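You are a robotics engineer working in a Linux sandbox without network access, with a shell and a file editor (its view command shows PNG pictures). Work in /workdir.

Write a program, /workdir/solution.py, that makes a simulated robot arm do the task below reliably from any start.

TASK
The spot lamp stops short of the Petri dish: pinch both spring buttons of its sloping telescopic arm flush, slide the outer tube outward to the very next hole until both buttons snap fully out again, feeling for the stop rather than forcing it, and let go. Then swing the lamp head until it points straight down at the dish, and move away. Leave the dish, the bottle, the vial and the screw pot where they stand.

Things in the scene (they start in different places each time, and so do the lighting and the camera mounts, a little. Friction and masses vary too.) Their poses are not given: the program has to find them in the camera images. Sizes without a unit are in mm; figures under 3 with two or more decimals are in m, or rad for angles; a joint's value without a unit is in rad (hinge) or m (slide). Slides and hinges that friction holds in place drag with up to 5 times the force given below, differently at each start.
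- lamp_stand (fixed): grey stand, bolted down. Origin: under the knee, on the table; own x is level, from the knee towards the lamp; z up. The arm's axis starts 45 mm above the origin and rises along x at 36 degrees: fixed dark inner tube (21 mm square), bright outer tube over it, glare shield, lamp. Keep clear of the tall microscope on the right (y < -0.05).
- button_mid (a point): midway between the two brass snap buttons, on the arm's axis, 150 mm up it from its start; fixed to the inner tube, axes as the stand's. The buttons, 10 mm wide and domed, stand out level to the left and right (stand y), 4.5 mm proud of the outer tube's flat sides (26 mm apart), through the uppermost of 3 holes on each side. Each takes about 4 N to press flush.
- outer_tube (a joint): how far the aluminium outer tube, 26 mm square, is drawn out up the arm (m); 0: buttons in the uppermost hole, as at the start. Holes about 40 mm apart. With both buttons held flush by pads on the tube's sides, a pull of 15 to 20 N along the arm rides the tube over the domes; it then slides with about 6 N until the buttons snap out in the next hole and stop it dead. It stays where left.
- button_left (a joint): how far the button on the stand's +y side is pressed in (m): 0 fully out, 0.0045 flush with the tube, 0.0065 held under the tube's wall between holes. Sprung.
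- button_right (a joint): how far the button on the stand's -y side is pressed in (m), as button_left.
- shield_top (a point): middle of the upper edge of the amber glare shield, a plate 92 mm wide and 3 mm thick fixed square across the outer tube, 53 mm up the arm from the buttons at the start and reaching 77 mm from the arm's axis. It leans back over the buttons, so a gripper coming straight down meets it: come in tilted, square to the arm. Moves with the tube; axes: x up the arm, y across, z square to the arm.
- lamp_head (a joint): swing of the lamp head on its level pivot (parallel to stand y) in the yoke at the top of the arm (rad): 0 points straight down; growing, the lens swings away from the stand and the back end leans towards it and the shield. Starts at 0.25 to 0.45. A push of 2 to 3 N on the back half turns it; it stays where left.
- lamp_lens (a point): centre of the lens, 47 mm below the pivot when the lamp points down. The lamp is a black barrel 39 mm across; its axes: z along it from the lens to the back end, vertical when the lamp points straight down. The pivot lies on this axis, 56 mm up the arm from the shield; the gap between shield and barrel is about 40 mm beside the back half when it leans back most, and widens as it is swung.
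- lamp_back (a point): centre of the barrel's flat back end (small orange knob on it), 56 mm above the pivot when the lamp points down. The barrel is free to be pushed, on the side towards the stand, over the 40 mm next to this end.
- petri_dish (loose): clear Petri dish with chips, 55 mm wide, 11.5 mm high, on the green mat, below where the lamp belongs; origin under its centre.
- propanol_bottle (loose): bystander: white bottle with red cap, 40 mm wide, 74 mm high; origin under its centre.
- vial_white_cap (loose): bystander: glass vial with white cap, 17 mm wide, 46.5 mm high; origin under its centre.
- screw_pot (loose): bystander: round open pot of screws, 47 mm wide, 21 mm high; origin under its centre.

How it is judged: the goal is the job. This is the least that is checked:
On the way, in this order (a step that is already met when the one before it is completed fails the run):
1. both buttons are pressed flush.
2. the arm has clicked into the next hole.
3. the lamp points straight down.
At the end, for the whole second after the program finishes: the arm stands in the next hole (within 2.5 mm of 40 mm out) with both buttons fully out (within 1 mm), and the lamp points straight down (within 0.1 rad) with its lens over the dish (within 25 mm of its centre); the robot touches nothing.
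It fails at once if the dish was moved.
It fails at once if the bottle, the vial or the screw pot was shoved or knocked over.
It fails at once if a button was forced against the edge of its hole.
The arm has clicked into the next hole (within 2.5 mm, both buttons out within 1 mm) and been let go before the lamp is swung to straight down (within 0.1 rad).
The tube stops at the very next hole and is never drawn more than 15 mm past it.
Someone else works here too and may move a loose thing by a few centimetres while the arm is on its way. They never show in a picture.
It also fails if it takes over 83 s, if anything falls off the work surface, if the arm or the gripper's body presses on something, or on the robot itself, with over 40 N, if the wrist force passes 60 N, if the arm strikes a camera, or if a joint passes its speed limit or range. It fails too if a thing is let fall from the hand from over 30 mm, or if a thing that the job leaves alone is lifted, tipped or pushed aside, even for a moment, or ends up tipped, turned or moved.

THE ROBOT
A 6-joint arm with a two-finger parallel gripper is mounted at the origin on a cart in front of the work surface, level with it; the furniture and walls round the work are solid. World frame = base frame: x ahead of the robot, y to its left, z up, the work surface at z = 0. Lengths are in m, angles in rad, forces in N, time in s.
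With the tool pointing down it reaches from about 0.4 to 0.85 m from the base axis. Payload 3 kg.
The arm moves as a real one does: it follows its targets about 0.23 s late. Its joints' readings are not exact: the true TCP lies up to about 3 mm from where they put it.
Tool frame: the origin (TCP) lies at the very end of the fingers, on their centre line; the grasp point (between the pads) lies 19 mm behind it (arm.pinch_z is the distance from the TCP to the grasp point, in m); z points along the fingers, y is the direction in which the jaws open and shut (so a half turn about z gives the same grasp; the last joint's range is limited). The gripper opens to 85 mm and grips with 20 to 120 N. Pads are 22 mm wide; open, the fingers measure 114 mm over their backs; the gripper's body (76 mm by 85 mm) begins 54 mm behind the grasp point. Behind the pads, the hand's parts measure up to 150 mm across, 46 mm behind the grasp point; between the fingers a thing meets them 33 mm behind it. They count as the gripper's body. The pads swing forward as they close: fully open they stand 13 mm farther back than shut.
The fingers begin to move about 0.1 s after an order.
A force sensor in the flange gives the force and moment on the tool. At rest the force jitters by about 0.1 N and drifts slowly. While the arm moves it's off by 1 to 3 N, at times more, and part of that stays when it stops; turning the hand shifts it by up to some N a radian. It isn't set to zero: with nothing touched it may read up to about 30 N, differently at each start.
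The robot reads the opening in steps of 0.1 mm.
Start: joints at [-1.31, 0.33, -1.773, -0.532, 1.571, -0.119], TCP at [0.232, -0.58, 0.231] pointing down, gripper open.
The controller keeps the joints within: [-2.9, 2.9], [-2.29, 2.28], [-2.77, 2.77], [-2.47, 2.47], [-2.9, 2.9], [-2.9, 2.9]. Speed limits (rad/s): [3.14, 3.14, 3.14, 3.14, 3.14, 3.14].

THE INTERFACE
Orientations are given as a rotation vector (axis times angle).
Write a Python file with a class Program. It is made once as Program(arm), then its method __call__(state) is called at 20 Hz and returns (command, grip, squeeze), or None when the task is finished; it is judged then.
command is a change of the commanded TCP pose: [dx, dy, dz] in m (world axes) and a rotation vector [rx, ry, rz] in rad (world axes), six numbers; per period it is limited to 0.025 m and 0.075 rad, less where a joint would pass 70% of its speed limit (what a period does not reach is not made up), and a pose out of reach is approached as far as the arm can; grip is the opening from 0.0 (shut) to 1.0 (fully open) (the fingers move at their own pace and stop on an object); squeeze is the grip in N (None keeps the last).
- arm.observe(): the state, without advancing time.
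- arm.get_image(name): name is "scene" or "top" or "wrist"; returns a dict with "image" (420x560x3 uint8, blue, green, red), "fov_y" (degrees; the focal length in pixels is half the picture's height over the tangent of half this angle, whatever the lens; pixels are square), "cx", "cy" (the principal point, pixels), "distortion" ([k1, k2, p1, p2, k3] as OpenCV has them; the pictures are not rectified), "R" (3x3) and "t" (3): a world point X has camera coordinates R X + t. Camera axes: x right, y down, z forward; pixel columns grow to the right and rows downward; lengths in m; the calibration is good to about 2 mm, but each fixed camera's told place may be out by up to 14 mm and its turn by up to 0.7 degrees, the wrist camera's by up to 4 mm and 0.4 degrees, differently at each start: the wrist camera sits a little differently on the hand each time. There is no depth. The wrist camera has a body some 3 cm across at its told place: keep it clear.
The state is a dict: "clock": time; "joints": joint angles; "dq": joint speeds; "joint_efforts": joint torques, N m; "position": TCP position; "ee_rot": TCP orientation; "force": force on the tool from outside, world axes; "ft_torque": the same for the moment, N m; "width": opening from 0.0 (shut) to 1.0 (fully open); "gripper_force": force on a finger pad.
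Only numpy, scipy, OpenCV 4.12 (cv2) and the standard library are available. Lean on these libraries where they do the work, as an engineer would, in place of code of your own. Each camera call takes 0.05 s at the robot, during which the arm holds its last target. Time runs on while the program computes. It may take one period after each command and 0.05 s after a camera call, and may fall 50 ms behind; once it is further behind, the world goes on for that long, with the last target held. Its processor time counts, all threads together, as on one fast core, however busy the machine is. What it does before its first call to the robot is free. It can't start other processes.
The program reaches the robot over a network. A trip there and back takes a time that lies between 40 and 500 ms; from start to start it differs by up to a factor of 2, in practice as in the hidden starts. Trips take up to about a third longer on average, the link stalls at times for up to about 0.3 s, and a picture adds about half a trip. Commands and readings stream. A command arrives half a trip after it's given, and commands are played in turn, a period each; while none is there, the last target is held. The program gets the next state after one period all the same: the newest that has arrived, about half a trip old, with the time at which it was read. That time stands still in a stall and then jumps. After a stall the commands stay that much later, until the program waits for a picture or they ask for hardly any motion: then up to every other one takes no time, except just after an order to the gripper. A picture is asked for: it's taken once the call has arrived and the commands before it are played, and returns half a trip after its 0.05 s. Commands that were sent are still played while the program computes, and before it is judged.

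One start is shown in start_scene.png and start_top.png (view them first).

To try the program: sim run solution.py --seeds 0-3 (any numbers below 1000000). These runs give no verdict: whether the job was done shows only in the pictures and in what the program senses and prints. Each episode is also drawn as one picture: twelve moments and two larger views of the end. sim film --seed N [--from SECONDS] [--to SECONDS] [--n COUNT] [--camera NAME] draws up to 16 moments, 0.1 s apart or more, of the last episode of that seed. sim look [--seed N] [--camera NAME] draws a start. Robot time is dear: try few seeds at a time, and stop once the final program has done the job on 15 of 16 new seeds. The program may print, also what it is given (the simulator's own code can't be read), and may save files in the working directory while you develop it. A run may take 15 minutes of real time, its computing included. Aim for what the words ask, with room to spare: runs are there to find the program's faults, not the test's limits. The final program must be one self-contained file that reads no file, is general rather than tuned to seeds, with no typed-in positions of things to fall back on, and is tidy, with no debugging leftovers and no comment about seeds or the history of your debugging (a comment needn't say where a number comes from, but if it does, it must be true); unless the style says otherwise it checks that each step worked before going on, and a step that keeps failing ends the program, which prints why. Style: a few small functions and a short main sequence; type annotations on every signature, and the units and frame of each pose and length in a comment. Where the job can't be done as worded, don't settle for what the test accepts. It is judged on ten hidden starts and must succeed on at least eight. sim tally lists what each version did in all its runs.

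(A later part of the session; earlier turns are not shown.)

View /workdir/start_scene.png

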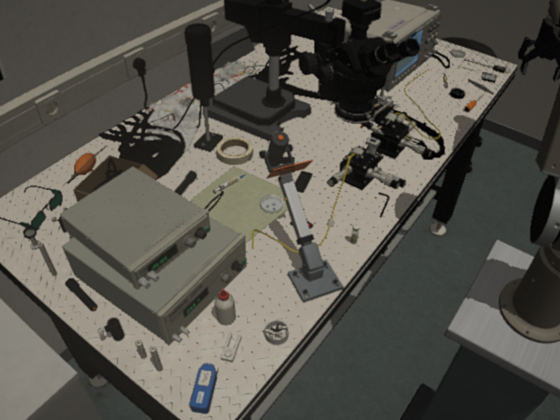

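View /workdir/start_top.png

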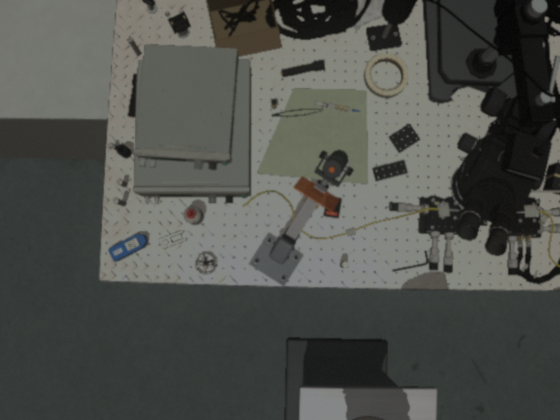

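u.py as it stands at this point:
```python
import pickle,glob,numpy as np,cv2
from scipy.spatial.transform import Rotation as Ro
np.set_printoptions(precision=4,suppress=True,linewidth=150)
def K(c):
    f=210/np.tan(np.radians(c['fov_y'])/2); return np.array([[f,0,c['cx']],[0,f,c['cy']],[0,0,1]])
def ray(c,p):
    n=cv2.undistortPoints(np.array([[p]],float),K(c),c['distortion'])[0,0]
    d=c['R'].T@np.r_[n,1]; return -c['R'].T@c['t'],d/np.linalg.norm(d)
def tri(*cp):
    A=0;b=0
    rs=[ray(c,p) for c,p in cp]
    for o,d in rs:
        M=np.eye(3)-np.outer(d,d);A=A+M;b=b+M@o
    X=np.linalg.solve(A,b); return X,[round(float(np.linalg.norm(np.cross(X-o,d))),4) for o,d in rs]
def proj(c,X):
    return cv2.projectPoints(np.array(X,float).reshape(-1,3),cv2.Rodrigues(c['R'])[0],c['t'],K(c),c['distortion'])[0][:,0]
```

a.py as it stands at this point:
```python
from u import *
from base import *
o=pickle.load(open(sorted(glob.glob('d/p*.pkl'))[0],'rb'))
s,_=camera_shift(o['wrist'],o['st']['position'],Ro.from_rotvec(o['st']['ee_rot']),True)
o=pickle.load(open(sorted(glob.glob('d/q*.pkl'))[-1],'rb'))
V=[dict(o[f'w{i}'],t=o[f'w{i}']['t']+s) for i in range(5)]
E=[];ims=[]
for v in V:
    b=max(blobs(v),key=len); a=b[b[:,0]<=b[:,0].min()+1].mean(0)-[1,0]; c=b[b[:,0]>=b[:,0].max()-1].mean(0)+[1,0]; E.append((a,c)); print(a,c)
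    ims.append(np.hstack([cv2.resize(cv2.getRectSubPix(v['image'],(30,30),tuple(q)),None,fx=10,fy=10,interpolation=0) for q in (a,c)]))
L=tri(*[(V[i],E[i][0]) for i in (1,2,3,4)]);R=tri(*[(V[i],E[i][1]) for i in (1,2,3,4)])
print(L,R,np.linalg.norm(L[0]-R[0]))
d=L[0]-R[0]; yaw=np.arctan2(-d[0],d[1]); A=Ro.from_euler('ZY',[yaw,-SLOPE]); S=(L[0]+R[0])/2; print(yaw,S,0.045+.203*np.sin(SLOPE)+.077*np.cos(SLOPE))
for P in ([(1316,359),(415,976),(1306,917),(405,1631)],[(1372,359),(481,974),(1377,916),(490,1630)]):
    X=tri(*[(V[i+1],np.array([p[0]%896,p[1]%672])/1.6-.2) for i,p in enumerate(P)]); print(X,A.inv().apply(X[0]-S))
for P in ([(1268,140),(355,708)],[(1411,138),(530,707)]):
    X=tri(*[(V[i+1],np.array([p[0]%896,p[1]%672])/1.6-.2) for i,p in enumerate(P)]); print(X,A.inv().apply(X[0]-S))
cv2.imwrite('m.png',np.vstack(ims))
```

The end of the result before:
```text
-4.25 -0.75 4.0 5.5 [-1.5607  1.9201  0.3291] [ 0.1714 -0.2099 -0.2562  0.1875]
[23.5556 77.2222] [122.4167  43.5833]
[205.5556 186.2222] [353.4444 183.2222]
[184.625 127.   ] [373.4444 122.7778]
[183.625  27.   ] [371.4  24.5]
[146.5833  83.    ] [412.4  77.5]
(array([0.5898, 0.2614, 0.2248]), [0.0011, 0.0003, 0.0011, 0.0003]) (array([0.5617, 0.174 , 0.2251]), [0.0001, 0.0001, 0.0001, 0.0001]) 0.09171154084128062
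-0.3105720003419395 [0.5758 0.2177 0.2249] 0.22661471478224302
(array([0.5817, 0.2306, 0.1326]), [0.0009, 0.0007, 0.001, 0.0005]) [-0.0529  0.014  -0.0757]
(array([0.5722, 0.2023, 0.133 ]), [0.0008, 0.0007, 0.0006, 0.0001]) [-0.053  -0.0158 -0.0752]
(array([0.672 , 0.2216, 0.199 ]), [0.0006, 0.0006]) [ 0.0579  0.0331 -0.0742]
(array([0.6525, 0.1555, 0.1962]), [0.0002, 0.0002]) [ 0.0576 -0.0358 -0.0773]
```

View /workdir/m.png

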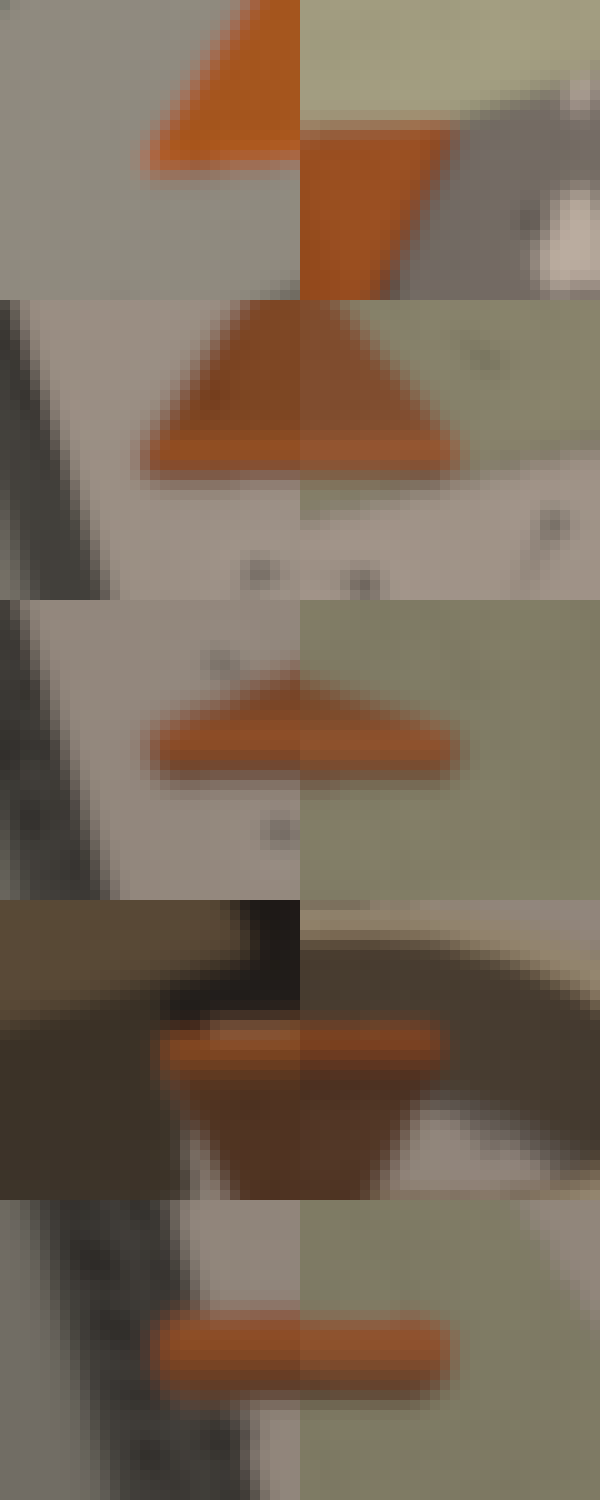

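```bash
cd /workdir; cat > solution.py <<'E'
"""Draw the spot lamp's telescopic arm out by one hole, then swing the lamp straight down.

Units: m, rad, N, s. Frames:
  world  the robot's base: x ahead, y left, z up.
  tool   origin at the TCP, z along the fingers, y along the jaws, camera on the +x side.
  arm    origin between the buttons, x up the lamp's arm, y across, z square to the arm.
  pivot  origin on the lamp's pivot, x level and away from the stand, y across, z up.
"""
from collections.abc import Callable, Generator
from dataclasses import dataclass
from typing import Any

import cv2
import numpy as np
from scipy.ndimage import map_coordinates
from scipy.optimize import least_squares
from scipy.spatial.transform import Rotation

Vector = np.ndarray | tuple[float, float, float]
View = dict[str, Any]                                # a picture with its calibration
Order = tuple[np.ndarray, float, float]              # command, grip, squeeze
Steps = Generator[Order, None, Any]

PERIOD = 0.05                                        # s
FULL_OPENING = 0.085                                 # m
PAD_HALF_WIDTH = 0.011                               # m, tool x
FLIP = Rotation.from_euler("x", np.pi)               # tool z against a frame's z, x along its x

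SLOPE = np.radians(36)                               # rad, of the arm above level
BUTTON_HEIGHT = 0.045 + 0.150 * np.sin(SLOPE)        # m, world z
TUBE_WIDTH = 0.026                                   # m
HOLE_PITCH = 0.040                                   # m
SHIELD_WIDTH = 0.092                                 # m
SHIELD_RIM = np.array([0.053, 0.0, 0.0755])          # m, arm frame, tube in: centre of the top rim
PIVOT = np.array([0.109, 0.0, 0.0])                  # m, arm frame, tube in
BARREL_RADIUS = 0.0195                               # m
BACK_LENGTH = 0.056                                  # m, pivot to the barrel's back end
KNOB_LENGTH = 0.060                                  # m, pivot to the middle of the orange knob


class Failure(Exception):
    """A step did not work and the program must end."""


@dataclass(frozen=True)
class Pose:
    """A frame in the world: origin p (m) and orientation r."""
    p: np.ndarray
    r: Rotation

    def point(self, local: Vector) -> np.ndarray:
        """World position (m) of a point given in this frame (m)."""
        return self.p + self.r.apply(np.array(local, float))

    def tool(self, local: Vector) -> "Pose":
        """Tool pose with the TCP at `local` (m, this frame) and the fingers along this frame's -z."""
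        return Pose(self.point(local), self.r * FLIP)


# ---------------------------------------------------------------- seeing

def intrinsics(view: View) -> np.ndarray:
    """Camera matrix (pixels)."""
    focal = view["image"].shape[0] / 2 / np.tan(np.radians(view["fov_y"]) / 2)
    return np.array([[focal, 0, view["cx"]], [0, focal, view["cy"]], [0, 0, 1]])


def project(view: View, points: np.ndarray) -> np.ndarray:
    """Pixels (column, row) of world points (m)."""
    return cv2.projectPoints(np.reshape(points, (-1, 3)), cv2.Rodrigues(view["R"])[0], view["t"],
                             intrinsics(view), view["distortion"])[0][:, 0]


def at_height(view: View, pixels: np.ndarray, z: float) -> np.ndarray:
    """World points (m) at which the pixels' rays meet the level plane at height z (m)."""
    flat = cv2.undistortPoints(np.array(pixels, float).reshape(-1, 1, 2), intrinsics(view),
                               view["distortion"])[:, 0]
    rays = np.c_[flat, np.ones(len(flat))] @ view["R"]
    eye = -view["R"].T @ view["t"]
    return eye + rays * (z - eye[2]) / rays[:, 2:]


def orange_blobs(view: View) -> list[np.ndarray]:
    """Pixels (column, row) of each patch coloured like the shield and the lamp's knob."""
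    blue, green, red = cv2.split(view["image"].astype(np.float32))
    hue = (green - blue) / np.maximum(red - blue, 1)
    mask = ((red - green) / (red + green + 20) > 0.13) & (hue > 0.15) & (hue < 0.6)
    mask = cv2.morphologyEx(mask.astype(np.uint8), cv2.MORPH_OPEN, np.ones((3, 3), np.uint8))
    count, labels = cv2.connectedComponents(mask)
    return [cv2.findNonZero((labels == i).astype(np.uint8))[:, 0] for i in range(1, count)]


def spread(points: np.ndarray) -> np.ndarray:
    """Short and long side (m) of the rectangle that is spread like these world points in x and y."""
    return np.sqrt(12 * np.linalg.eigvalsh(np.cov(points[:, :2].T)))


def arm_frame(rim: np.ndarray, yaw: float) -> Pose:
    """Arm frame for the shield's rim centre (m, world) and the stand's heading (rad), tube in."""
    r = Rotation.from_euler("ZY", [yaw, -SLOPE])
    return Pose(rim - r.apply(SHIELD_RIM), r)


def find_stand(view: View) -> Pose | None:
    """Rough arm frame from above: a shield-sized patch and a round knob just beyond it."""
    blobs = orange_blobs(view)
    shields = [at_height(view, blob, BUTTON_HEIGHT + 0.07) for blob in blobs]
    knobs = [at_height(view, blob, BUTTON_HEIGHT + 0.12) for blob in blobs]
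    shields = [s.mean(0) for s in shields if np.allclose(spread(s), (0.035, 0.098), atol=0.02)]
    knobs = [k for k in knobs if spread(k)[1] < 0.018]
    pairs = [(spread(k)[1] / spread(k)[0], s, k.mean(0)) for s in shields for k in knobs
             if 0.035 < np.linalg.norm((k.mean(0) - s)[:2]) < 0.08 and k[:, 0].mean() > s[0]]
    if not pairs:
        return None
    _, shield, knob = min(pairs, key=lambda pair: pair[0])
    heading = (knob - shield)[:2] / np.linalg.norm((knob - shield)[:2])
    rim_height = BUTTON_HEIGHT + SHIELD_RIM @ (np.sin(SLOPE), 0, np.cos(SLOPE))
    return arm_frame(np.r_[shield[:2] - 0.015 * heading, rim_height], np.arctan2(heading[1], heading[0]))


def find_camera_shift(view: View, tool: Pose) -> np.ndarray | None:
    """Correction (m, camera axes) to the wrist camera's t, from the outline of the open pads."""
    grey = cv2.GaussianBlur(view["image"].mean(2), (0, 0), 0.8)
    search = np.arange(-18, 18.1, 0.25)              # pixels across an edge
    middle = project(view, tool.p)[0]
    edges = []
    for y in (-0.0431, 0.0431):                      # m, tool frame: each pad's tip edge and far edge
        for ends in (((0.008, y, -0.013), (-0.008, y, -0.013)),
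                     ((-PAD_HALF_WIDTH, y, -0.018), (-PAD_HALF_WIDTH, y, -0.034))):
            points = tool.point(np.linspace(*ends, 15))
            pixels = project(view, points)
            along = (pixels[-1] - pixels[0]) / np.linalg.norm(pixels[-1] - pixels[0])
            inward = np.array([along[1], -along[0]]) * np.sign(along[1] * (middle - pixels[0])[0])
            samples = pixels[:, None] + search[:, None] * inward
            profile = map_coordinates(grey, [samples[..., 1], samples[..., 0]], order=1).mean(0)
            edges.append((points, inward, pixels.mean(0) @ inward + search[np.gradient(profile).argmax()]))

    def misfit(shift: np.ndarray) -> list[float]:
        """Edge misses (pixels), then a weak pull towards no shift."""
        moved = dict(view, t=view["t"] + shift)
        return [project(moved, p).mean(0) @ n - seen for p, n, seen in edges] + list(shift / 0.004)

    fit = least_squares(misfit, np.zeros(3), x_scale=1e-3)
    return fit.x if np.abs(fit.fun[:4]).max() < 1.5 and np.abs(fit.x).max() < 0.007 else None


def find_shield(view: View, guess: Pose) -> Pose | None:
    """The arm frame carried along with the outer tube, from the two ends of the shield's rim."""
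    rim = guess.point(SHIELD_RIM)
    eye = -view["R"].T @ view["t"]
    for blob in sorted(orange_blobs(view), key=len, reverse=True):
        left = blob[blob[:, 0] <= blob[:, 0].min() + 1].mean(0) - (1, 0)
        right = blob[blob[:, 0] >= blob[:, 0].max() - 1].mean(0) + (1, 0)
        ends = at_height(view, np.array([left, right]), rim[2])
        across = ends[0] - ends[1]
        centre = eye + (ends.mean(0) - eye) * SHIELD_WIDTH / np.linalg.norm(across)
        if abs(centre[2] - rim[2]) < 0.012 and np.linalg.norm(centre - rim) < 0.06:
            return arm_frame(centre, np.arctan2(-across[0], across[1]))
    return None


def find_lamp_angle(view: View, pivot: Pose) -> float | None:
    """Swing of the lamp (rad, 0 straight down) that puts its knob where the picture shows it."""
    angles = np.linspace(-0.5, 0.8, 261)
    track = project(view, pivot.point(KNOB_LENGTH * np.c_[-np.sin(angles), 0 * angles, np.cos(angles)]))
    for blob in orange_blobs(view):
        size = spread(at_height(view, blob, pivot.p[2] + KNOB_LENGTH))
        misses = np.linalg.norm(track - blob.mean(0), axis=1)
        if 0.007 < size[0] and size[1] < 0.016 and misses.min() < 12:
            return float(angles[misses.argmin()])
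    return None


# ---------------------------------------------------------------- moving

class Robot:
    """The arm with its commanded pose; motions are generators of one order per period."""

    def __init__(self, arm: Any) -> None:
        self.arm = arm
        self.state = arm.observe()
        self.target = self.pose()
        self.opening = FULL_OPENING                  # m
        self.squeeze = 20.0                          # N
        self.zero = self.state["force"]              # N, world: the reading with nothing touched
        self.camera_shift = np.zeros(3)              # m, wrist camera axes

    def pose(self) -> Pose:
        """The tool's pose as last read."""
        return Pose(self.state["position"], Rotation.from_rotvec(self.state["ee_rot"]))

    def force(self, frame: Pose) -> np.ndarray:
        """Contact force on the tool (N) in the frame's axes."""
        return frame.r.inv().apply(self.state["force"] - self.zero)

    def step(self, target: Pose) -> Steps:
        """Command `target` for one period."""
        command = np.r_[target.p - self.target.p, (target.r * self.target.r.inv()).as_rotvec()]
        self.target = target
        yield command, self.opening / FULL_OPENING, self.squeeze

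    def wait(self, seconds: float) -> Steps:
        """Hold the target."""
        for _ in range(round(seconds / PERIOD)):
            yield from self.step(self.target)

    def move(self, goal: Pose, speed: float = 0.25, limit: float = 20.0) -> Steps:
        """Go straight to `goal` at up to `speed` (m/s); fail on a force of over `limit` (N)."""
        start = self.target
        turn = (goal.r * start.r.inv()).as_rotvec()
        seconds = np.pi / 2 * max(np.linalg.norm(goal.p - start.p) / speed, np.linalg.norm(turn) / 0.9, 0.2)
        for phase in np.linspace(0, np.pi, round(seconds / PERIOD) + 1)[1:]:
            if np.linalg.norm(self.force(goal)) > limit:
                raise Failure("the hand met something on its way")
            share = (1 - np.cos(phase)) / 2
            yield from self.step(Pose(start.p + share * (goal.p - start.p),
                                      Rotation.from_rotvec(share * turn) * start.r))

    def settle(self) -> Steps:
        """Wait until the hand rests at its target, touching nothing, and zero the force."""
        for _ in range(60):
            yield from self.wait(PERIOD)
            if np.linalg.norm(self.pose().p - self.target.p) < 0.002 and np.abs(self.state["dq"]).max() < 0.006:
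                self.zero = self.state["force"]
                return
        raise Failure("the arm did not reach its target")

    def look(self, camera: str, find: Callable[[View], Any], what: str) -> Steps:
        """Return what `find` makes of a picture, trying up to three pictures."""
        for _ in range(3):
            view = self.arm.get_image(camera)
            if camera == "wrist":
                view = dict(view, t=view["t"] + self.camera_shift)
            found = find(view)
            if found is not None:
                return found
            yield from self.wait(0.2)
        raise Failure(f"could not see {what}")


# ---------------------------------------------------------------- the job

def swing_over(robot: Robot, rough: Pose) -> Steps:
    """Carry the hand round the base to the lamp's side, above and inside the microscope."""
    radius, height = 0.42, 0.47                      # m from the base axis, m world z
    heading = rough.r.as_euler("ZYX")[0]
    for bearing, yaw in ((-0.8, -0.8), (0.15, heading)):
        above = np.array([radius * np.cos(bearing), radius * np.sin(bearing), height])
        yield from robot.move(Pose(above, Rotation.from_euler("z", yaw) * FLIP), speed=0.4)


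def sight_shield(robot: Robot, guess: Pose, tcp: Vector) -> Steps:
    """Look at the shield with the TCP at `tcp` (m, the guessed arm frame); return the frame seen."""
    yield from robot.move(guess.tool(tcp))
    yield from robot.settle()
    return (yield from robot.look("wrist", lambda view: find_shield(view, guess), "the shield"))

#JOB
E
cat > dev.py <<'E'

import pickle,time
_P=Program
class Spy:
    def __init__(s,arm,o): s.a=arm; s.o=o; s.pinch_z=arm.pinch_z
    def observe(s): return s.a.observe()
    def get_image(s,n):
        v=s.a.get_image(n); s.o['views'].append(dict(v,name=n,clock=s.a.observe()['clock'])); return v
class Program(_P):
    def __init__(s,arm):
        s.o={'views':[],'log':[]}; super().__init__(Spy(arm,s.o))
    def __call__(s,st):
        r=super().__call__(st)
        g=s.steps; names=[]
        while g is not None and getattr(g,'gi_frame',None) is not None:
            names.append(g.gi_frame.f_code.co_name)
            if names[-1]=='do_job':
                for k,v in g.gi_frame.f_locals.items():
                    if isinstance(v,Pose): s.o[k]=(v.p,v.r.as_rotvec())
            g=g.gi_yieldfrom
        s.o['log'].append(dict(st,cp=s.robot.target.p,zero=s.robot.zero,tag=names[1:],opening=s.robot.opening,sq=s.robot.squeeze))
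        if r is None:
            s.o['shift']=s.robot.camera_shift
            f=f'/workdir/d/r{time.time_ns()}.pkl'; pickle.dump(s.o,open(f,'wb')); print(f)
        return r
E
cat > job1.py <<'E'
def pull(robot,arm):
    s=0
    for i in range(500):
        f=robot.force(arm)
        if np.linalg.norm(f)>45 or (s>0.036 and -f[0]>drag+12) or s>0.047: break
        if s<0.03: drag=-f[0]
        v=0.003 if s<0.01 or s>0.032 else 0.008
        s+=v*PERIOD
        d=np.array([v,0.0001*f[1],0.0001*f[2]])*PERIOD
        yield from robot.step(Pose(robot.target.p+arm.r.apply(d),robot.target.r))
    yield from robot.wait(1)
    yield from robot.move(Pose(robot.target.p+arm.r.apply([-0.001,0,0]),robot.target.r),limit=60)
    yield from robot.wait(1)
def do_job(robot):
    robot.camera_shift = yield from robot.look("wrist", lambda view: find_camera_shift(view, robot.pose()), "the pads")
    rough = yield from robot.look("top", find_stand, "the lamp")
    yield from swing_over(robot, rough)
    arm = yield from sight_shield(robot, rough, (0.03, 0, 0.15))
    print(arm.p-rough.p)
    a1=arm
    arm = yield from sight_shield(robot, arm, (-0.028, 0, 0.06))
    print(arm.p-a1.p,(arm.r*a1.r.inv()).as_rotvec(),arm.p)
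    robot.opening=0.055
    yield from robot.move(arm.tool((-0.0025,0,0.03)))
    yield from robot.move(arm.tool((-0.0025,0,-0.017)),0.06)
    yield from robot.settle()
    robot.arm.get_image('wrist')
    for w in np.linspace(0.04,0.02,40):
        robot.opening=w
        yield from robot.wait(0.05)
    robot.opening=0
    yield from robot.wait(1)
    robot.squeeze=60
    yield from robot.wait(1)
    robot.arm.get_image('wrist')
    yield from pull(robot,arm)
    robot.arm.get_image('wrist')
    robot.opening=0.055
    yield from robot.wait(1)
    yield from robot.move(arm.tool((0.0375,0,0.03)),0.06)
    out=Pose(arm.point((0.04,0,0)),arm.r)
    out = yield from sight_shield(robot, out, (-0.028, 0, 0.06))
    print(arm.r.inv().apply(out.p-arm.p))
    yield from sight_shield(robot, out, (0.04, 0, 0.13))
    pivot=Pose(out.point(PIVOT),Rotation.from_euler('z',out.r.as_euler('ZYX')[0]))
    robot.opening=0
    for q in ((-0.075,0,0.1),(-0.02,0,0.11)):
        yield from robot.move(pivot.tool(q))
        yield from robot.settle()
        print((yield from robot.look('wrist',lambda v:find_lamp_angle(v,pivot),'knob')))
class Program:
    def __init__(self, arm: Any) -> None:
        self.robot = Robot(arm)
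        self.steps = do_job(self.robot)
    def __call__(self, state):
        self.robot.state = state
        try:
            return next(self.steps, None)
        except Failure as e:
            print(e)
E
cat > a.py <<'E'
from u import *
from solution import *
o=pickle.load(open(sorted(glob.glob('d/p*.pkl'))[0],'rb')); v=o['top']
for i in [2,5,8,11]+list(range(13,37)):
    v['image']=cv2.imread(f'pics/look_{i}.png'); a=find_stand(v); print(a.p,a.r.as_euler('ZYX')[0].round(2),end=' | ')
o=pickle.load(open(sorted(glob.glob('d/q*.pkl'))[-1],'rb')); a=find_stand(o['top']); print('\n',a.p)
for i in range(1,5):
    b=find_shield(o[f'w{i}'],a); print(b.p,b.r.as_euler('ZYX'))
E
python3 a.py
```

```text
[0.5238 0.1249 0.1332] -0.47 | [0.5654 0.2358 0.1332] -0.32 | [0.5374 0.1445 0.1332] -0.42 | [0.5379 0.1443 0.1332] -0.3 | [0.5251 0.1713 0.1332] -0.47 | [0.5453 0.1981 0.1332] -0.48 | [0.5494 0.1638 0.1332] -0.47 | [0.5559 0.2221 0.1332] -0.52 | [0.539  0.2301 0.1332] -0.34 | [0.5552 0.1494 0.1332] -0.35 | [0.5531 0.1636 0.1332] -0.51 | [0.5054 0.1522 0.1332] -0.44 | [0.5341 0.2129 0.1332] -0.56 | [0.5636 0.1927 0.1332] -0.48 | [0.5414 0.1731 0.1332] -0.31 | [0.5443 0.1841 0.1332] -0.53 | [0.5479 0.1581 0.1332] -0.43 | [0.5611 0.1374 0.1332] -0.44 | [0.5357 0.1729 0.1332] -0.49 | [0.5348 0.2066 0.1332] -0.54 | [0.5358 0.1788 0.1332] -0.3 | [0.5236 0.1858 0.1332] -0.55 | [0.5206 0.1488 0.1332] -0.36 | [0.5472 0.1932 0.1332] -0.55 | [0.5444 0.1488 0.1332] -0.3 | [0.5382 0.1408 0.1332] -0.48 | [0.5389 0.1646 0.1332] -0.35 | [0.5534 0.1688 0.1332] -0.47 | 
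 [0.5654 0.2357 0.1332]
[0.577  0.2183 0.1289] [-0.3123 -0.6283  0.    ]
[0.5765 0.219  0.1307] [-0.3081 -0.6283  0.    ]
[0.5752 0.2202 0.1321] [-0.3069 -0.6283  0.    ]
[0.5762 0.2193 0.1319] [-0.3083 -0.6283  0.    ]
```

```bash
cd /workdir; cat solution.py job1.py dev.py > t.py; sim run t.py --seeds 0
cat > pl.py <<'E'
from u import *
import sys
def load(k=-1): return pickle.load(open(sorted(glob.glob('d/r*.pkl'))[k],'rb'))
def table(o,t0,t1,step=3,fr='arm'):
    p,r=o[fr];R=Ro.from_rotvec(r).inv()
    for l in o['log'][::step]:
        if t0<l['clock']<t1: print(f"{l['clock']:.2f}",'/'.join(l['tag'][:2]),'cmd',(R.apply(l['cp']-p)*1e3).round(2),'pos',(R.apply(l['position']-p)*1e3).round(2),'F',R.apply(l['force']-l['zero']).round(1),f"w {l['width']*85:.1f}/{l['opening']*1e3:.1f} g {l['gripper_force']:.1f}")
def sheet(o,idx=None,n=3):
    im=[v['image'] for v in o['views']]
    if idx: im=[im[i] for i in idx]
    while len(im)%n: im.append(im[0]*0)
    cv2.imwrite('m.png',np.vstack([np.hstack(im[i:i+n]) for i in range(0,len(im),n)]))
E
python3 -c "
from pl import *
o=load();table(o,12,36);sheet(o,list(range(2,len(o['views']))))"
```

View /workdir/m.png

```text
seed 0: ran (40.33 s)
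  peaks (forces smoothed over 0.04 s; joint_speed as a share of its limit): {'wrist_N': 42.25, 'joint_speed': 0.55}
  printed:
    [-0.00260279 -0.00034515 -0.00205862]
    [6.25445138e-06 3.78405536e-04 1.15033194e-03] [-5.55111513e-17  1.38777878e-17  1.24611415e-04] [0.56823502 0.13351589 0.1322595 ]
    [ 4.10410027e-02 -3.21814226e-04 -3.06138578e-06]
    0.42500000000000004
    0.42500000000000004
    /workdir/d/r1799217855850454401.pkl
seed 0 drawn, picture: /workdir/pics/film_5_0.png
1 run
12.13 wait/step cmd [ -2.5  -0.  -17. ] pos [ -2.01  -0.13 -16.62] F [-0.1 -0.6  2.9] w 32.4/28.2 g 2.1
12.29 wait/step cmd [ -2.5  -0.  -17. ] pos [ -2.02  -0.11 -16.6 ] F [-0.  -0.8  5.4] w 30.6/26.7 g 4.8
12.43 wait/step cmd [ -2.5  -0.  -17. ] pos [ -2.04  -0.09 -16.59] F [ 0.2 -0.5  4. ] w 29.3/25.1 g 2.6
12.59 wait/step cmd [ -2.5  -0.  -17. ] pos [ -2.05  -0.05 -16.57] F [ 0.6 -0.7  6.4] w 27.5/23.6 g 5.2
12.72 wait/step cmd [ -2.5  -0.  -17. ] pos [ -2.03  -0.14 -16.59] F [ -3.4 -10.4  11.4] w 26.4/22.1 g 8.2
12.88 wait/step cmd [ -2.5  -0.  -17. ] pos [ -2.    -0.24 -16.63] F [ -9.6 -19.   20.7] w 25.8/20.5 g 19.4
13.03 wait/step cmd [ -2.5  -0.  -17. ] pos [ -2.    -0.24 -16.63] F [ -9.4 -18.9  20.4] w 25.8/0.0 g 19.2
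13.18 wait/step cmd [ -2.5  -0.  -17. ] pos [ -2.02  -0.25 -16.63] F [ -9.5 -19.   20.4] w 25.8/0.0 g 19.2
13.34 wait/step cmd [ -2.5  -0.  -17. ] pos [ -2.02  -0.24 -16.63] F [ -9.6 -18.9  20.5] w 25.8/0.0 g 19.2
13.49 wait/step cmd [ -2.5  -0.  -17. ] pos [ -2.01  -0.25 -16.63] F [ -9.6 -19.1  20.5] w 25.8/0.0 g 19.2
13.62 wait/step cmd [ -2.5  -0.  -17. ] pos [ -2.    -0.24 -16.63] F [ -9.5 -19.1  20.4] w 25.8/0.0 g 19.2
13.79 wait/step cmd [ -2.5  -0.  -17. ] pos [ -2.    -0.24 -16.63] F [ -9.7 -19.1  20.5] w 25.8/0.0 g 19.2
13.90 wait/step cmd [ -2.5  -0.  -17. ] pos [ -2.01  -0.24 -16.63] F [ -9.4 -19.1  20.6] w 25.8/0.0 g 19.2
14.08 wait/step cmd [ -2.5  -0.  -17. ] pos [ -2.01  -0.24 -16.63] F [ -9.5 -19.1  20.5] w 25.8/0.0 g 19.2
14.23 wait/step cmd [ -2.5  -0.  -17. ] pos [ -2.    -0.24 -16.62] F [ -9.3 -19.1  20.6] w 25.8/0.0 g 19.2
14.39 wait/step cmd [ -2.5  -0.  -17. ] pos [ -1.97  -0.18 -16.51] F [-14.1 -23.6  22. ] w 25.2/0.0 g 65.7
14.54 wait/step cmd [ -2.5  -0.  -17. ] pos [ -1.98  -0.18 -16.5 ] F [-13.9 -23.9  21.9] w 25.2/0.0 g 65.7
14.69 wait/step cmd [ -2.5  -0.  -17. ] pos [ -1.97  -0.18 -16.5 ] F [-14.  -23.8  22. ] w 25.2/0.0 g 65.7
14.84 wait/step cmd [ -2.5  -0.  -17. ] pos [ -1.97  -0.18 -16.5 ] F [-13.9 -24.   21.9] w 25.2/0.0 g 65.7
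14.99 pull/step cmd [ -2.35  -0.12 -16.89] pos [ -1.97  -0.18 -16.5 ] F [-13.7 -23.5  21.8] w 25.2/0.0 g 65.7
15.53 pull/step cmd [ -1.9   -0.48 -16.56] pos [ -1.97  -0.18 -16.5 ] F [-14.1 -24.   21.9] w 25.2/0.0 g 65.7
15.67 pull/step cmd [ -1.45  -0.83 -16.23] pos [ -1.97  -0.17 -16.5 ] F [-14.  -23.9  21.8] w 25.2/0.0 g 65.7
15.83 pull/step cmd [ -1.    -1.19 -15.9 ] pos [ -1.97  -0.18 -16.5 ] F [-13.9 -23.7  22.1] w 25.2/0.0 g 65.7
15.97 pull/step cmd [ -0.55  -1.55 -15.58] pos [ -1.96  -0.18 -16.5 ] F [-13.9 -23.7  21.8] w 25.2/0.0 g 65.7
16.11 pull/step cmd [ -0.1   -1.85 -15.19] pos [ -1.89  -0.25 -16.56] F [-16.5 -19.4  26.4] w 25.2/0.0 g 66.1
16.28 pull/step cmd [  0.35  -2.11 -14.77] pos [ -1.85  -0.29 -16.58] F [-17.9 -16.5  28.9] w 25.2/0.0 g 66.4
16.39 pull/step cmd [  0.8   -2.34 -14.32] pos [ -1.82  -0.31 -16.59] F [-17.9 -14.7  30.2] w 25.2/0.0 g 66.6
16.57 pull/step cmd [  1.25  -2.55 -13.82] pos [ -1.79  -0.32 -16.66] F [-18.  -13.7  34.2] w 25.2/0.0 g 67.2
16.72 pull/step cmd [  1.7   -2.76 -13.38] pos [ -1.55  -0.3  -16.56] F [-21.9 -13.5  24.4] w 25.2/0.0 g 65.8
16.88 pull/step cmd [  2.15  -2.93 -13.16] pos [ -1.09  -0.34 -16.44] F [-22.1  -9.9  10.6] w 25.2/0.0 g 63.8
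17.03 pull/step cmd [  2.6   -3.02 -13.16] pos [ -0.55  -0.42 -16.24] F [-19.4  -3.4  -4.9] w 25.2/0.0 g 61.5
17.18 pull/step cmd [  3.05  -2.99 -13.36] pos [ -0.59  -0.5  -16.15] F [-18.3   3.3 -14.3] w 25.2/0.0 g 60.6
17.32 pull/step cmd [  3.5   -2.91 -13.62] pos [ -0.61  -0.52 -16.1 ] F [-19.1   5.5 -18.6] w 25.2/0.0 g 60.3
17.48 pull/step cmd [  3.95  -2.83 -13.9 ] pos [ -0.52  -0.54 -16.1 ] F [-21.3   5.8 -18.3] w 25.2/0.0 g 60.5
17.63 pull/step cmd [  4.4   -2.74 -14.15] pos [ -0.45  -0.55 -16.12] F [-22.5   6.3 -15.9] w 25.2/0.0 g 61.0
17.78 pull/step cmd [  4.85  -2.63 -14.36] pos [ -0.39  -0.57 -16.15] F [-22.7   7.8 -12.5] w 25.2/0.0 g 61.6
17.93 pull/step cmd [  5.3   -2.51 -14.51] pos [ -0.39  -0.56 -16.2 ] F [-22.9   7.6  -8. ] w 25.2/0.0 g 62.3
18.07 pull/step cmd [  5.75  -2.39 -14.6 ] pos [ -0.36  -0.57 -16.23] F [-22.5   8.6  -4.6] w 25.2/0.0 g 63.1
18.23 pull/step cmd [  6.2   -2.26 -14.63] pos [ -0.34  -0.57 -16.27] F [-22.8   8.5  -1. ] w 25.2/0.0 g 63.5
18.38 pull/step cmd [  6.65  -2.12 -14.62] pos [ -0.3   -0.59 -16.29] F [-22.7   9.3   1.4] w 25.2/0.0 g 63.9
18.53 pull/step cmd [  7.1   -1.97 -14.59] pos [ -0.25  -0.62 -16.32] F [-21.5  10.9   2.6] w 25.2/0.0 g 64.4
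18.68 pull/step cmd [  7.55  -1.82 -14.54] pos [ -0.24  -0.6  -16.35] F [-22.3  10.    4.5] w 25.2/0.0 g 64.6
18.83 pull/step cmd [  8.75  -1.71 -14.45] pos [  0.32  -0.54 -16.39] F [-24.8   5.6   7.4] w 25.2/0.0 g 64.9
18.96 pull/step cmd [  9.95  -1.64 -14.33] pos [  0.63  -0.52 -16.41] F [-24.5   3.5   7.8] w 25.2/0.0 g 64.7
19.13 pull/step cmd [ 11.15  -1.62 -14.19] pos [  1.01  -0.5  -16.44] F [-28.2   1.2  10.6] w 25.2/0.0 g 64.9
19.28 pull/step cmd [ 12.35  -1.58 -14.1 ] pos [  2.75  -0.53 -16.33] F [-18.3   3.2   2.5] w 25.2/0.0 g 63.4
19.41 pull/step cmd [ 13.55  -1.51 -14.08] pos [  4.31  -0.58 -16.3 ] F [-15.6   5.7  -0.3] w 25.2/0.0 g 62.8
19.57 pull/step cmd [ 14.75  -1.4  -14.11] pos [  5.7   -0.62 -16.27] F [-14.8   8.7  -2.3] w 25.2/0.0 g 62.5
19.73 pull/step cmd [ 15.95  -1.26 -14.15] pos [  6.88  -0.65 -16.25] F [-15.    9.1  -3.4] w 25.2/0.0 g 62.2
19.88 pull/step cmd [ 17.15  -1.14 -14.21] pos [  8.07  -0.64 -16.25] F [-15.8   7.4  -3.3] w 25.2/0.0 g 62.2
20.02 pull/step cmd [ 18.35  -1.03 -14.25] pos [  9.25  -0.64 -16.26] F [-15.9   7.   -2.7] w 25.2/0.0 g 62.3
20.18 pull/step cmd [ 19.55  -0.94 -14.28] pos [ 10.7   -0.64 -16.27] F [-15.5   5.3  -1.2] w 25.2/0.0 g 62.5
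20.32 pull/step cmd [ 20.75  -0.88 -14.29] pos [ 11.89  -0.63 -16.28] F [-15.    3.6   0. ] w 25.2/0.0 g 62.7
20.47 pull/step cmd [ 21.95  -0.84 -14.28] pos [ 13.21  -0.62 -16.3 ] F [-14.9   2.3   0.7] w 25.2/0.0 g 62.9
20.62 pull/step cmd [ 23.15  -0.81 -14.26] pos [ 14.58  -0.63 -16.32] F [-15.5   1.6   2. ] w 25.2/0.0 g 63.1
20.77 pull/step cmd [ 24.35  -0.8  -14.21] pos [ 15.85  -0.62 -16.32] F [-15.4   0.4   3.6] w 25.2/0.0 g 63.2
20.93 pull/step cmd [ 25.55  -0.8  -14.16] pos [ 17.17  -0.62 -16.32] F [-16.2  -0.5   3. ] w 25.2/0.0 g 63.3
21.08 pull/step cmd [ 26.75  -0.81 -14.1 ] pos [ 18.4   -0.63 -16.33] F [-15.3  -0.9   3.7] w 25.2/0.0 g 63.3
21.21 pull/step cmd [ 27.95  -0.83 -14.04] pos [ 19.4   -0.63 -16.32] F [-15.2  -0.8   4.2] w 25.2/0.0 g 63.3
21.38 pull/step cmd [ 29.15  -0.83 -13.98] pos [ 20.77  -0.64 -16.31] F [-15.5  -0.5   3.8] w 25.2/0.0 g 63.2
21.51 pull/step cmd [ 29.85  -0.83 -13.94] pos [ 21.75  -0.65 -16.3 ] F [-16.1   0.1   2.6] w 25.2/0.0 g 63.1
21.68 pull/step cmd [ 30.3   -0.84 -13.91] pos [ 23.1   -0.67 -16.29] F [-15.9   0.    1.4] w 25.2/0.0 g 63.0
21.80 pull/step cmd [ 30.75  -0.83 -13.89] pos [ 24.01  -0.67 -16.28] F [-15.2   0.5   1.5] w 25.2/0.0 g 63.0
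21.98 pull/step cmd [ 31.2   -0.82 -13.88] pos [ 25.1   -0.69 -16.27] F [-14.9   0.3   1. ] w 25.2/0.0 g 62.8
22.12 pull/step cmd [ 31.65  -0.82 -13.87] pos [ 25.69  -0.7  -16.27] F [-14.8   0.4   0.3] w 25.2/0.0 g 62.8
22.15 pull/step cmd [ 32.1   -0.81 -13.86] pos [ 25.77  -0.69 -16.26] F [-15.1   0.4   0.3] w 25.2/0.0 g 62.8
22.43 pull/step cmd [ 32.55  -0.8  -13.86] pos [ 26.63  -0.7  -16.26] F [-14.6   1.1   0.1] w 25.2/0.0 g 62.7
22.57 pull/step cmd [ 33.    -0.79 -13.87] pos [ 26.92  -0.71 -16.25] F [-14.7   0.9  -0.2] w 25.2/0.0 g 62.7
22.73 pull/step cmd [ 33.45  -0.78 -13.88] pos [ 27.2   -0.7  -16.25] F [-14.9   0.3  -0.9] w 25.2/0.0 g 62.7
22.88 pull/step cmd [ 33.9   -0.77 -13.88] pos [ 27.6   -0.71 -16.25] F [-15.    0.9   0. ] w 25.2/0.0 g 62.7
23.03 pull/step cmd [ 34.35  -0.76 -13.88] pos [ 28.06  -0.71 -16.26] F [-14.5  -0.3   0.2] w 25.2/0.0 g 62.7
23.17 pull/step cmd [ 34.8   -0.77 -13.88] pos [ 28.48  -0.7  -16.25] F [-14.7  -0.3  -0.2] w 25.2/0.0 g 62.8
23.33 pull/step cmd [ 35.25  -0.77 -13.88] pos [ 28.99  -0.71 -16.26] F [-14.9  -0.2   0.6] w 25.2/0.0 g 62.8
23.48 pull/step cmd [ 35.7   -0.78 -13.87] pos [ 29.43  -0.71 -16.26] F [-14.7  -0.5   0.7] w 25.2/0.0 g 62.9
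23.63 pull/step cmd [ 36.15  -0.79 -13.86] pos [ 29.92  -0.71 -16.26] F [-14.6  -1.2   0.6] w 25.2/0.0 g 62.9
23.78 pull/step cmd [ 36.6   -0.81 -13.85] pos [ 30.37  -0.72 -16.26] F [-14.4  -1.    0.8] w 25.2/0.0 g 62.9
23.93 pull/step cmd [ 37.05  -0.82 -13.84] pos [ 30.83  -0.72 -16.26] F [-14.8  -0.6   0.3] w 25.2/0.0 g 62.9
24.06 pull/step cmd [ 37.5   -0.83 -13.84] pos [ 31.23  -0.72 -16.25] F [-14.8  -0.7  -0.5] w 25.2/0.0 g 62.8
24.06 pull/step cmd [ 37.95  -0.85 -13.85] pos [ 31.23  -0.72 -16.25] F [-14.8  -0.7  -0.5] w 25.2/0.0 g 62.8
24.38 pull/step cmd [ 38.4   -0.85 -13.86] pos [ 32.32  -0.75 -16.24] F [-12.4   0.3  -1.2] w 25.2/0.0 g 62.7
24.52 pull/step cmd [ 38.85  -0.84 -13.88] pos [ 32.79  -0.75 -16.22] F [-12.4   0.6  -1.1] w 25.2/0.0 g 62.5
24.68 pull/step cmd [ 39.3   -0.82 -13.9 ] pos [ 33.27  -0.76 -16.22] F [-11.9   1.6  -1.2] w 25.2/0.0 g 62.4
24.82 pull/step cmd [ 39.75  -0.8  -13.93] pos [ 33.78  -0.77 -16.21] F [-11.1   2.1  -2.6] w 25.2/0.0 g 62.2
24.98 pull/step cmd [ 40.2   -0.76 -13.97] pos [ 34.4   -0.79 -16.19] F [-9.2  2.5 -3.8] w 25.2/0.0 g 62.1
25.12 pull/step cmd [ 40.65  -0.71 -14.04] pos [ 35.05  -0.8  -16.19] F [-9.6  3.3 -4.2] w 25.2/0.0 g 61.9
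25.27 pull/step cmd [ 41.1   -0.68 -14.09] pos [ 35.27  -0.79 -16.2 ] F [-10.4   2.3  -3.5] w 25.2/0.0 g 62.3
25.43 pull/step cmd [ 41.55  -0.62 -14.17] pos [ 36.2   -0.82 -16.17] F [-5.5  4.4 -5.7] w 25.2/0.0 g 61.9
25.58 pull/step cmd [ 42.    -0.54 -14.32] pos [ 36.84  -0.86 -16.08] F [ -6.1   6.9 -12.2] w 25.2/0.0 g 60.7
25.73 pull/step cmd [ 42.45  -0.47 -14.46] pos [ 37.07  -0.8  -16.14] F [-11.    2.3  -6.9] w 25.2/0.0 g 61.6
25.86 pull/step cmd [ 42.9   -0.45 -14.53] pos [ 37.21  -0.79 -16.17] F [-14.1   0.8  -3.9] w 25.2/0.0 g 62.1
26.02 pull/step cmd [ 43.35  -0.45 -14.57] pos [ 37.67  -0.77 -16.19] F [-13.6  -0.4  -2.4] w 25.2/0.0 g 62.3
26.16 pull/step cmd [ 43.8   -0.47 -14.6 ] pos [ 38.22  -0.76 -16.21] F [-13.8  -2.3  -1.5] w 25.2/0.0 g 62.6
26.33 pull/step cmd [ 44.25  -0.53 -14.58] pos [ 38.83  -0.74 -16.26] F [-16.2  -4.5   2.7] w 25.2/0.0 g 63.2
26.47 pull/wait cmd [ 44.55  -0.59 -14.53] pos [ 38.95  -0.71 -16.32] F [-19.5  -6.8   6.4] w 25.2/0.0 g 63.8
26.62 pull/wait cmd [ 44.55  -0.59 -14.53] pos [ 39.03  -0.7  -16.36] F [-23.9  -9.4  10.5] w 25.2/0.0 g 64.4
26.77 pull/wait cmd [ 44.55  -0.59 -14.53] pos [ 39.09  -0.64 -16.42] F [-27.  -11.7  13.7] w 25.2/0.0 g 64.7
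26.92 pull/wait cmd [ 44.55  -0.59 -14.53] pos [ 39.15  -0.62 -16.44] F [-29.9 -13.5  16.2] w 25.2/0.0 g 65.1
26.92 pull/wait cmd [ 44.55  -0.59 -14.53] pos [ 39.15  -0.62 -16.44] F [-29.9 -13.5  16.2] w 25.2/0.0 g 65.1
27.23 pull/wait cmd [ 44.55  -0.59 -14.53] pos [ 39.2   -0.61 -16.46] F [-33.2 -14.2  18. ] w 25.2/0.0 g 65.5
27.38 pull/wait cmd [ 44.55  -0.59 -14.53] pos [ 39.21  -0.61 -16.47] F [-33.2 -14.2  18.1] w 25.2/0.0 g 65.5
27.53 pull/move cmd [ 44.3   -0.59 -14.53] pos [ 39.21  -0.61 -16.46] F [-33.1 -14.2  18. ] w 25.2/0.0 g 65.5
27.67 pull/move cmd [ 43.62  -0.59 -14.53] pos [ 39.2   -0.61 -16.46] F [-33.3 -14.4  18. ] w 25.2/0.0 g 65.5
27.83 pull/wait cmd [ 43.55  -0.59 -14.53] pos [ 39.21  -0.61 -16.46] F [-33.5 -14.3  18. ] w 25.2/0.0 g 65.5
27.98 pull/wait cmd [ 43.55  -0.59 -14.53] pos [ 39.21  -0.61 -16.46] F [-33.3 -14.5  18. ] w 25.2/0.0 g 65.5
28.12 pull/wait cmd [ 43.55  -0.59 -14.53] pos [ 39.21  -0.61 -16.46] F [-33.2 -13.9  17.7] w 25.2/0.0 g 65.5
28.27 pull/wait cmd [ 43.55  -0.59 -14.53] pos [ 39.21  -0.6  -16.46] F [-33.4 -14.1  17.7] w 25.2/0.0 g 65.5
28.41 pull/wait cmd [ 43.55  -0.59 -14.53] pos [ 39.21  -0.61 -16.46] F [-33.1 -14.2  18. ] w 25.2/0.0 g 65.5
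28.42 pull/wait cmd [ 43.55  -0.59 -14.53] pos [ 39.2   -0.61 -16.47] F [-33.3 -14.2  18.4] w 25.2/0.0 g 65.5
28.73 pull/wait cmd [ 43.55  -0.59 -14.53] pos [ 39.2   -0.61 -16.46] F [-33.1 -14.3  18.1] w 25.2/0.0 g 65.5
29.28 wait/step cmd [ 43.55  -0.59 -14.53] pos [ 39.2   -0.61 -16.46] F [-33.1 -14.4  17.7] w 25.2/55.0 g 65.5
29.42 wait/step cmd [ 43.55  -0.59 -14.53] pos [ 39.2   -0.61 -16.47] F [-32.9 -14.1  17.9] w 25.2/55.0 g 65.5
29.58 wait/step cmd [ 43.55  -0.59 -14.53] pos [ 41.07  -0.44 -16.34] F [-1.2 -0.4 -0. ] w 37.2/55.0 g 0.0
29.70 wait/step cmd [ 43.55  -0.59 -14.53] pos [ 42.    -0.51 -15.85] F [-0.4 -0.2 -1.7] w 53.9/55.0 g 0.0
29.88 wait/step cmd [ 43.55  -0.59 -14.53] pos [ 43.51  -0.29 -14.42] F [-0.7 -0.1 -0.4] w 55.0/55.0 g 0.0
30.01 wait/step cmd [ 43.55  -0.59 -14.53] pos [ 43.98  -0.2  -13.95] F [-0.3 -0.2 -0.6] w 55.0/55.0 g 0.0
30.15 move/step cmd [ 43.52  -0.59 -14.34] pos [ 43.99  -0.56 -14.15] F [-0.1 -0.4 -0.3] w 55.0/55.0 g 0.0
30.32 move/step cmd [ 43.14  -0.55 -11.55] pos [ 44.05  -0.66 -14.15] F [-0.1 -0.2 -0.4] w 55.0/55.0 g 0.0
30.48 move/step cmd [42.37 -0.48 -5.82] pos [ 44.08  -0.73 -14.17] F [ 0.1  0.  -0.7] w 55.0/55.0 g 0.0
30.62 move/step cmd [41.31 -0.37  1.97] pos [ 44.14  -0.74 -14.13] F [-0.1 -0.4 -0.8] w 55.0/55.0 g 0.0
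30.78 move/step cmd [40.13 -0.26 10.64] pos [ 45.43  -0.63 -12.88] F [ 0.1  0.2 -0.8] w 55.0/55.0 g 0.0
30.93 move/step cmd [39.01 -0.15 18.87] pos [47.71 -1.19 -9.58] F [-0.5 -0.3 -0.6] w 55.0/55.0 g 0.0
31.08 move/step cmd [38.13 -0.06 25.4 ] pos [45.83 -2.3  -4.17] F [ 0.2 -0.4 -0.7] w 55.0/55.0 g 0.0
31.22 move/step cmd [37.6  -0.01 29.24] pos [43.42 -1.44  3.04] F [ 0.5 -0.5 -1.6] w 55.0/55.0 g 0.0
31.38 sight_shield/move cmd [35.79  0.   32.01] pos [41.14 -0.62 12.59] F [-0.4  0.1 -1.1] w 55.0/55.0 g 0.0
31.53 sight_shield/move cmd [18.38  0.   52.5 ] pos [39.69 -0.26 20.27] F [ 0.3 -0.1 -0.3] w 55.0/55.0 g 0.0
31.65 sight_shield/settle cmd [12.  0. 60.] pos [38.91 -0.15 24.93] F [ 0.3 -0.6 -0.7] w 55.0/55.0 g 0.0
31.82 sight_shield/settle cmd [12.  0. 60.] pos [37.9  -0.15 29.2 ] F [ 1.  -0.2 -1.1] w 55.0/55.0 g 0.0
31.82 sight_shield/settle cmd [12.  0. 60.] pos [37.9  -0.15 29.2 ] F [ 1.  -0.2 -1.1] w 55.0/55.0 g 0.0
32.09 sight_shield/settle cmd [12.  0. 60.] pos [20.91  0.22 50.49] F [-0.5 -0.4 -0.8] w 55.0/55.0 g 0.0
32.27 sight_shield/settle cmd [12.  0. 60.] pos [14.25  0.18 58.41] F [ 0.3 -0.4 -0.8] w 55.0/55.0 g 0.0
32.42 sight_shield/settle cmd [12.  0. 60.] pos [12.92 -0.05 59.85] F [ 0.2  0.  -1.1] w 55.0/55.0 g 0.0
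32.97 sight_shield/move cmd [16.62 -0.02 64.69] pos [12.47 -0.17 60.33] F [ 0.3 -0.5  0.6] w 55.0/55.0 g 0.0
33.09 sight_shield/move cmd [37.59 -0.1  85.94] pos [12.47 -0.16 60.35] F [ 0.5 -0.3  0.7] w 55.0/55.0 g 0.0
33.27 sight_shield/move cmd [ 63.78  -0.2  112.5 ] pos [12.79 -0.15 60.77] F [ 0.4  0.3 -0.1] w 55.0/55.0 g 0.0
33.42 sight_shield/move cmd [ 79.86  -0.26 128.8 ] pos [16.43 -0.33 66.01] F [-0.1 -0.1  0.2] w 55.0/55.0 g 0.0
33.58 sight_shield/settle cmd [ 81.04  -0.27 130.  ] pos [28.67  0.07 82.07] F [-1.1  0.5  0.1] w 55.0/55.0 g 0.0
33.71 sight_shield/settle cmd [ 81.04  -0.27 130.  ] pos [ 47.57   0.63 101.25] F [0.  0.2 0.4] w 55.0/55.0 g 0.0
33.86 sight_shield/settle cmd [ 81.04  -0.27 130.  ] pos [ 65.13   0.24 118.98] F [0.8 0.  1.2] w 55.0/55.0 g 0.0
34.00 sight_shield/settle cmd [ 81.04  -0.27 130.  ] pos [ 72.95   0.21 126.93] F [0.7 0.  0.7] w 55.0/55.0 g 0.0
34.17 sight_shield/settle cmd [ 81.04  -0.27 130.  ] pos [ 78.17  -0.12 129.56] F [-0.4 -0.   0.7] w 55.0/55.0 g 0.0
34.33 sight_shield/settle cmd [ 81.04  -0.27 130.  ] pos [ 80.25  -0.47 130.02] F [-0.4  0.1  0.2] w 55.0/55.0 g 0.0
34.47 move/step cmd [ 81.38  -0.27 129.97] pos [ 81.01  -0.57 130.15] F [0. 0. 0.] w 55.0/0.0 g 0.0
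35.02 move/step cmd [ 86.37  -0.27 129.6 ] pos [ 81.5   -0.46 130.33] F [0.1 0.4 0.6] w 55.0/0.0 g 0.0
35.16 move/step cmd [ 96.45  -0.28 128.85] pos [ 81.53  -0.43 130.35] F [0.1 0.1 0.4] w 55.0/0.0 g 0.0
35.32 move/step cmd [109.82  -0.3  127.85] pos [ 81.98  -0.38 130.24] F [-0.9 -0.1  0.9] w 36.9/0.0 g 0.0
35.48 move/step cmd [124.04  -0.31 126.78] pos [ 86.    -0.16 129.52] F [-1.4 -0.9  1. ] w 13.1/0.0 g 0.0
35.59 move/step cmd [136.56  -0.33 125.85] pos [ 92.16   0.35 128.39] F [-0.5 -0.4  1.1] w 0.1/0.0 g 0.0
35.77 move/step cmd [145.11  -0.34 125.21] pos [105.65   1.22 126.2 ] F [-0.7 -0.2  1. ] w 0.0/0.0 g 0.0
35.92 move/step cmd [148.14  -0.34 124.98] pos [119.92   1.43 124.73] F [-0.8  0.3  2.3] w 0.0/0.0 g 0.0
```

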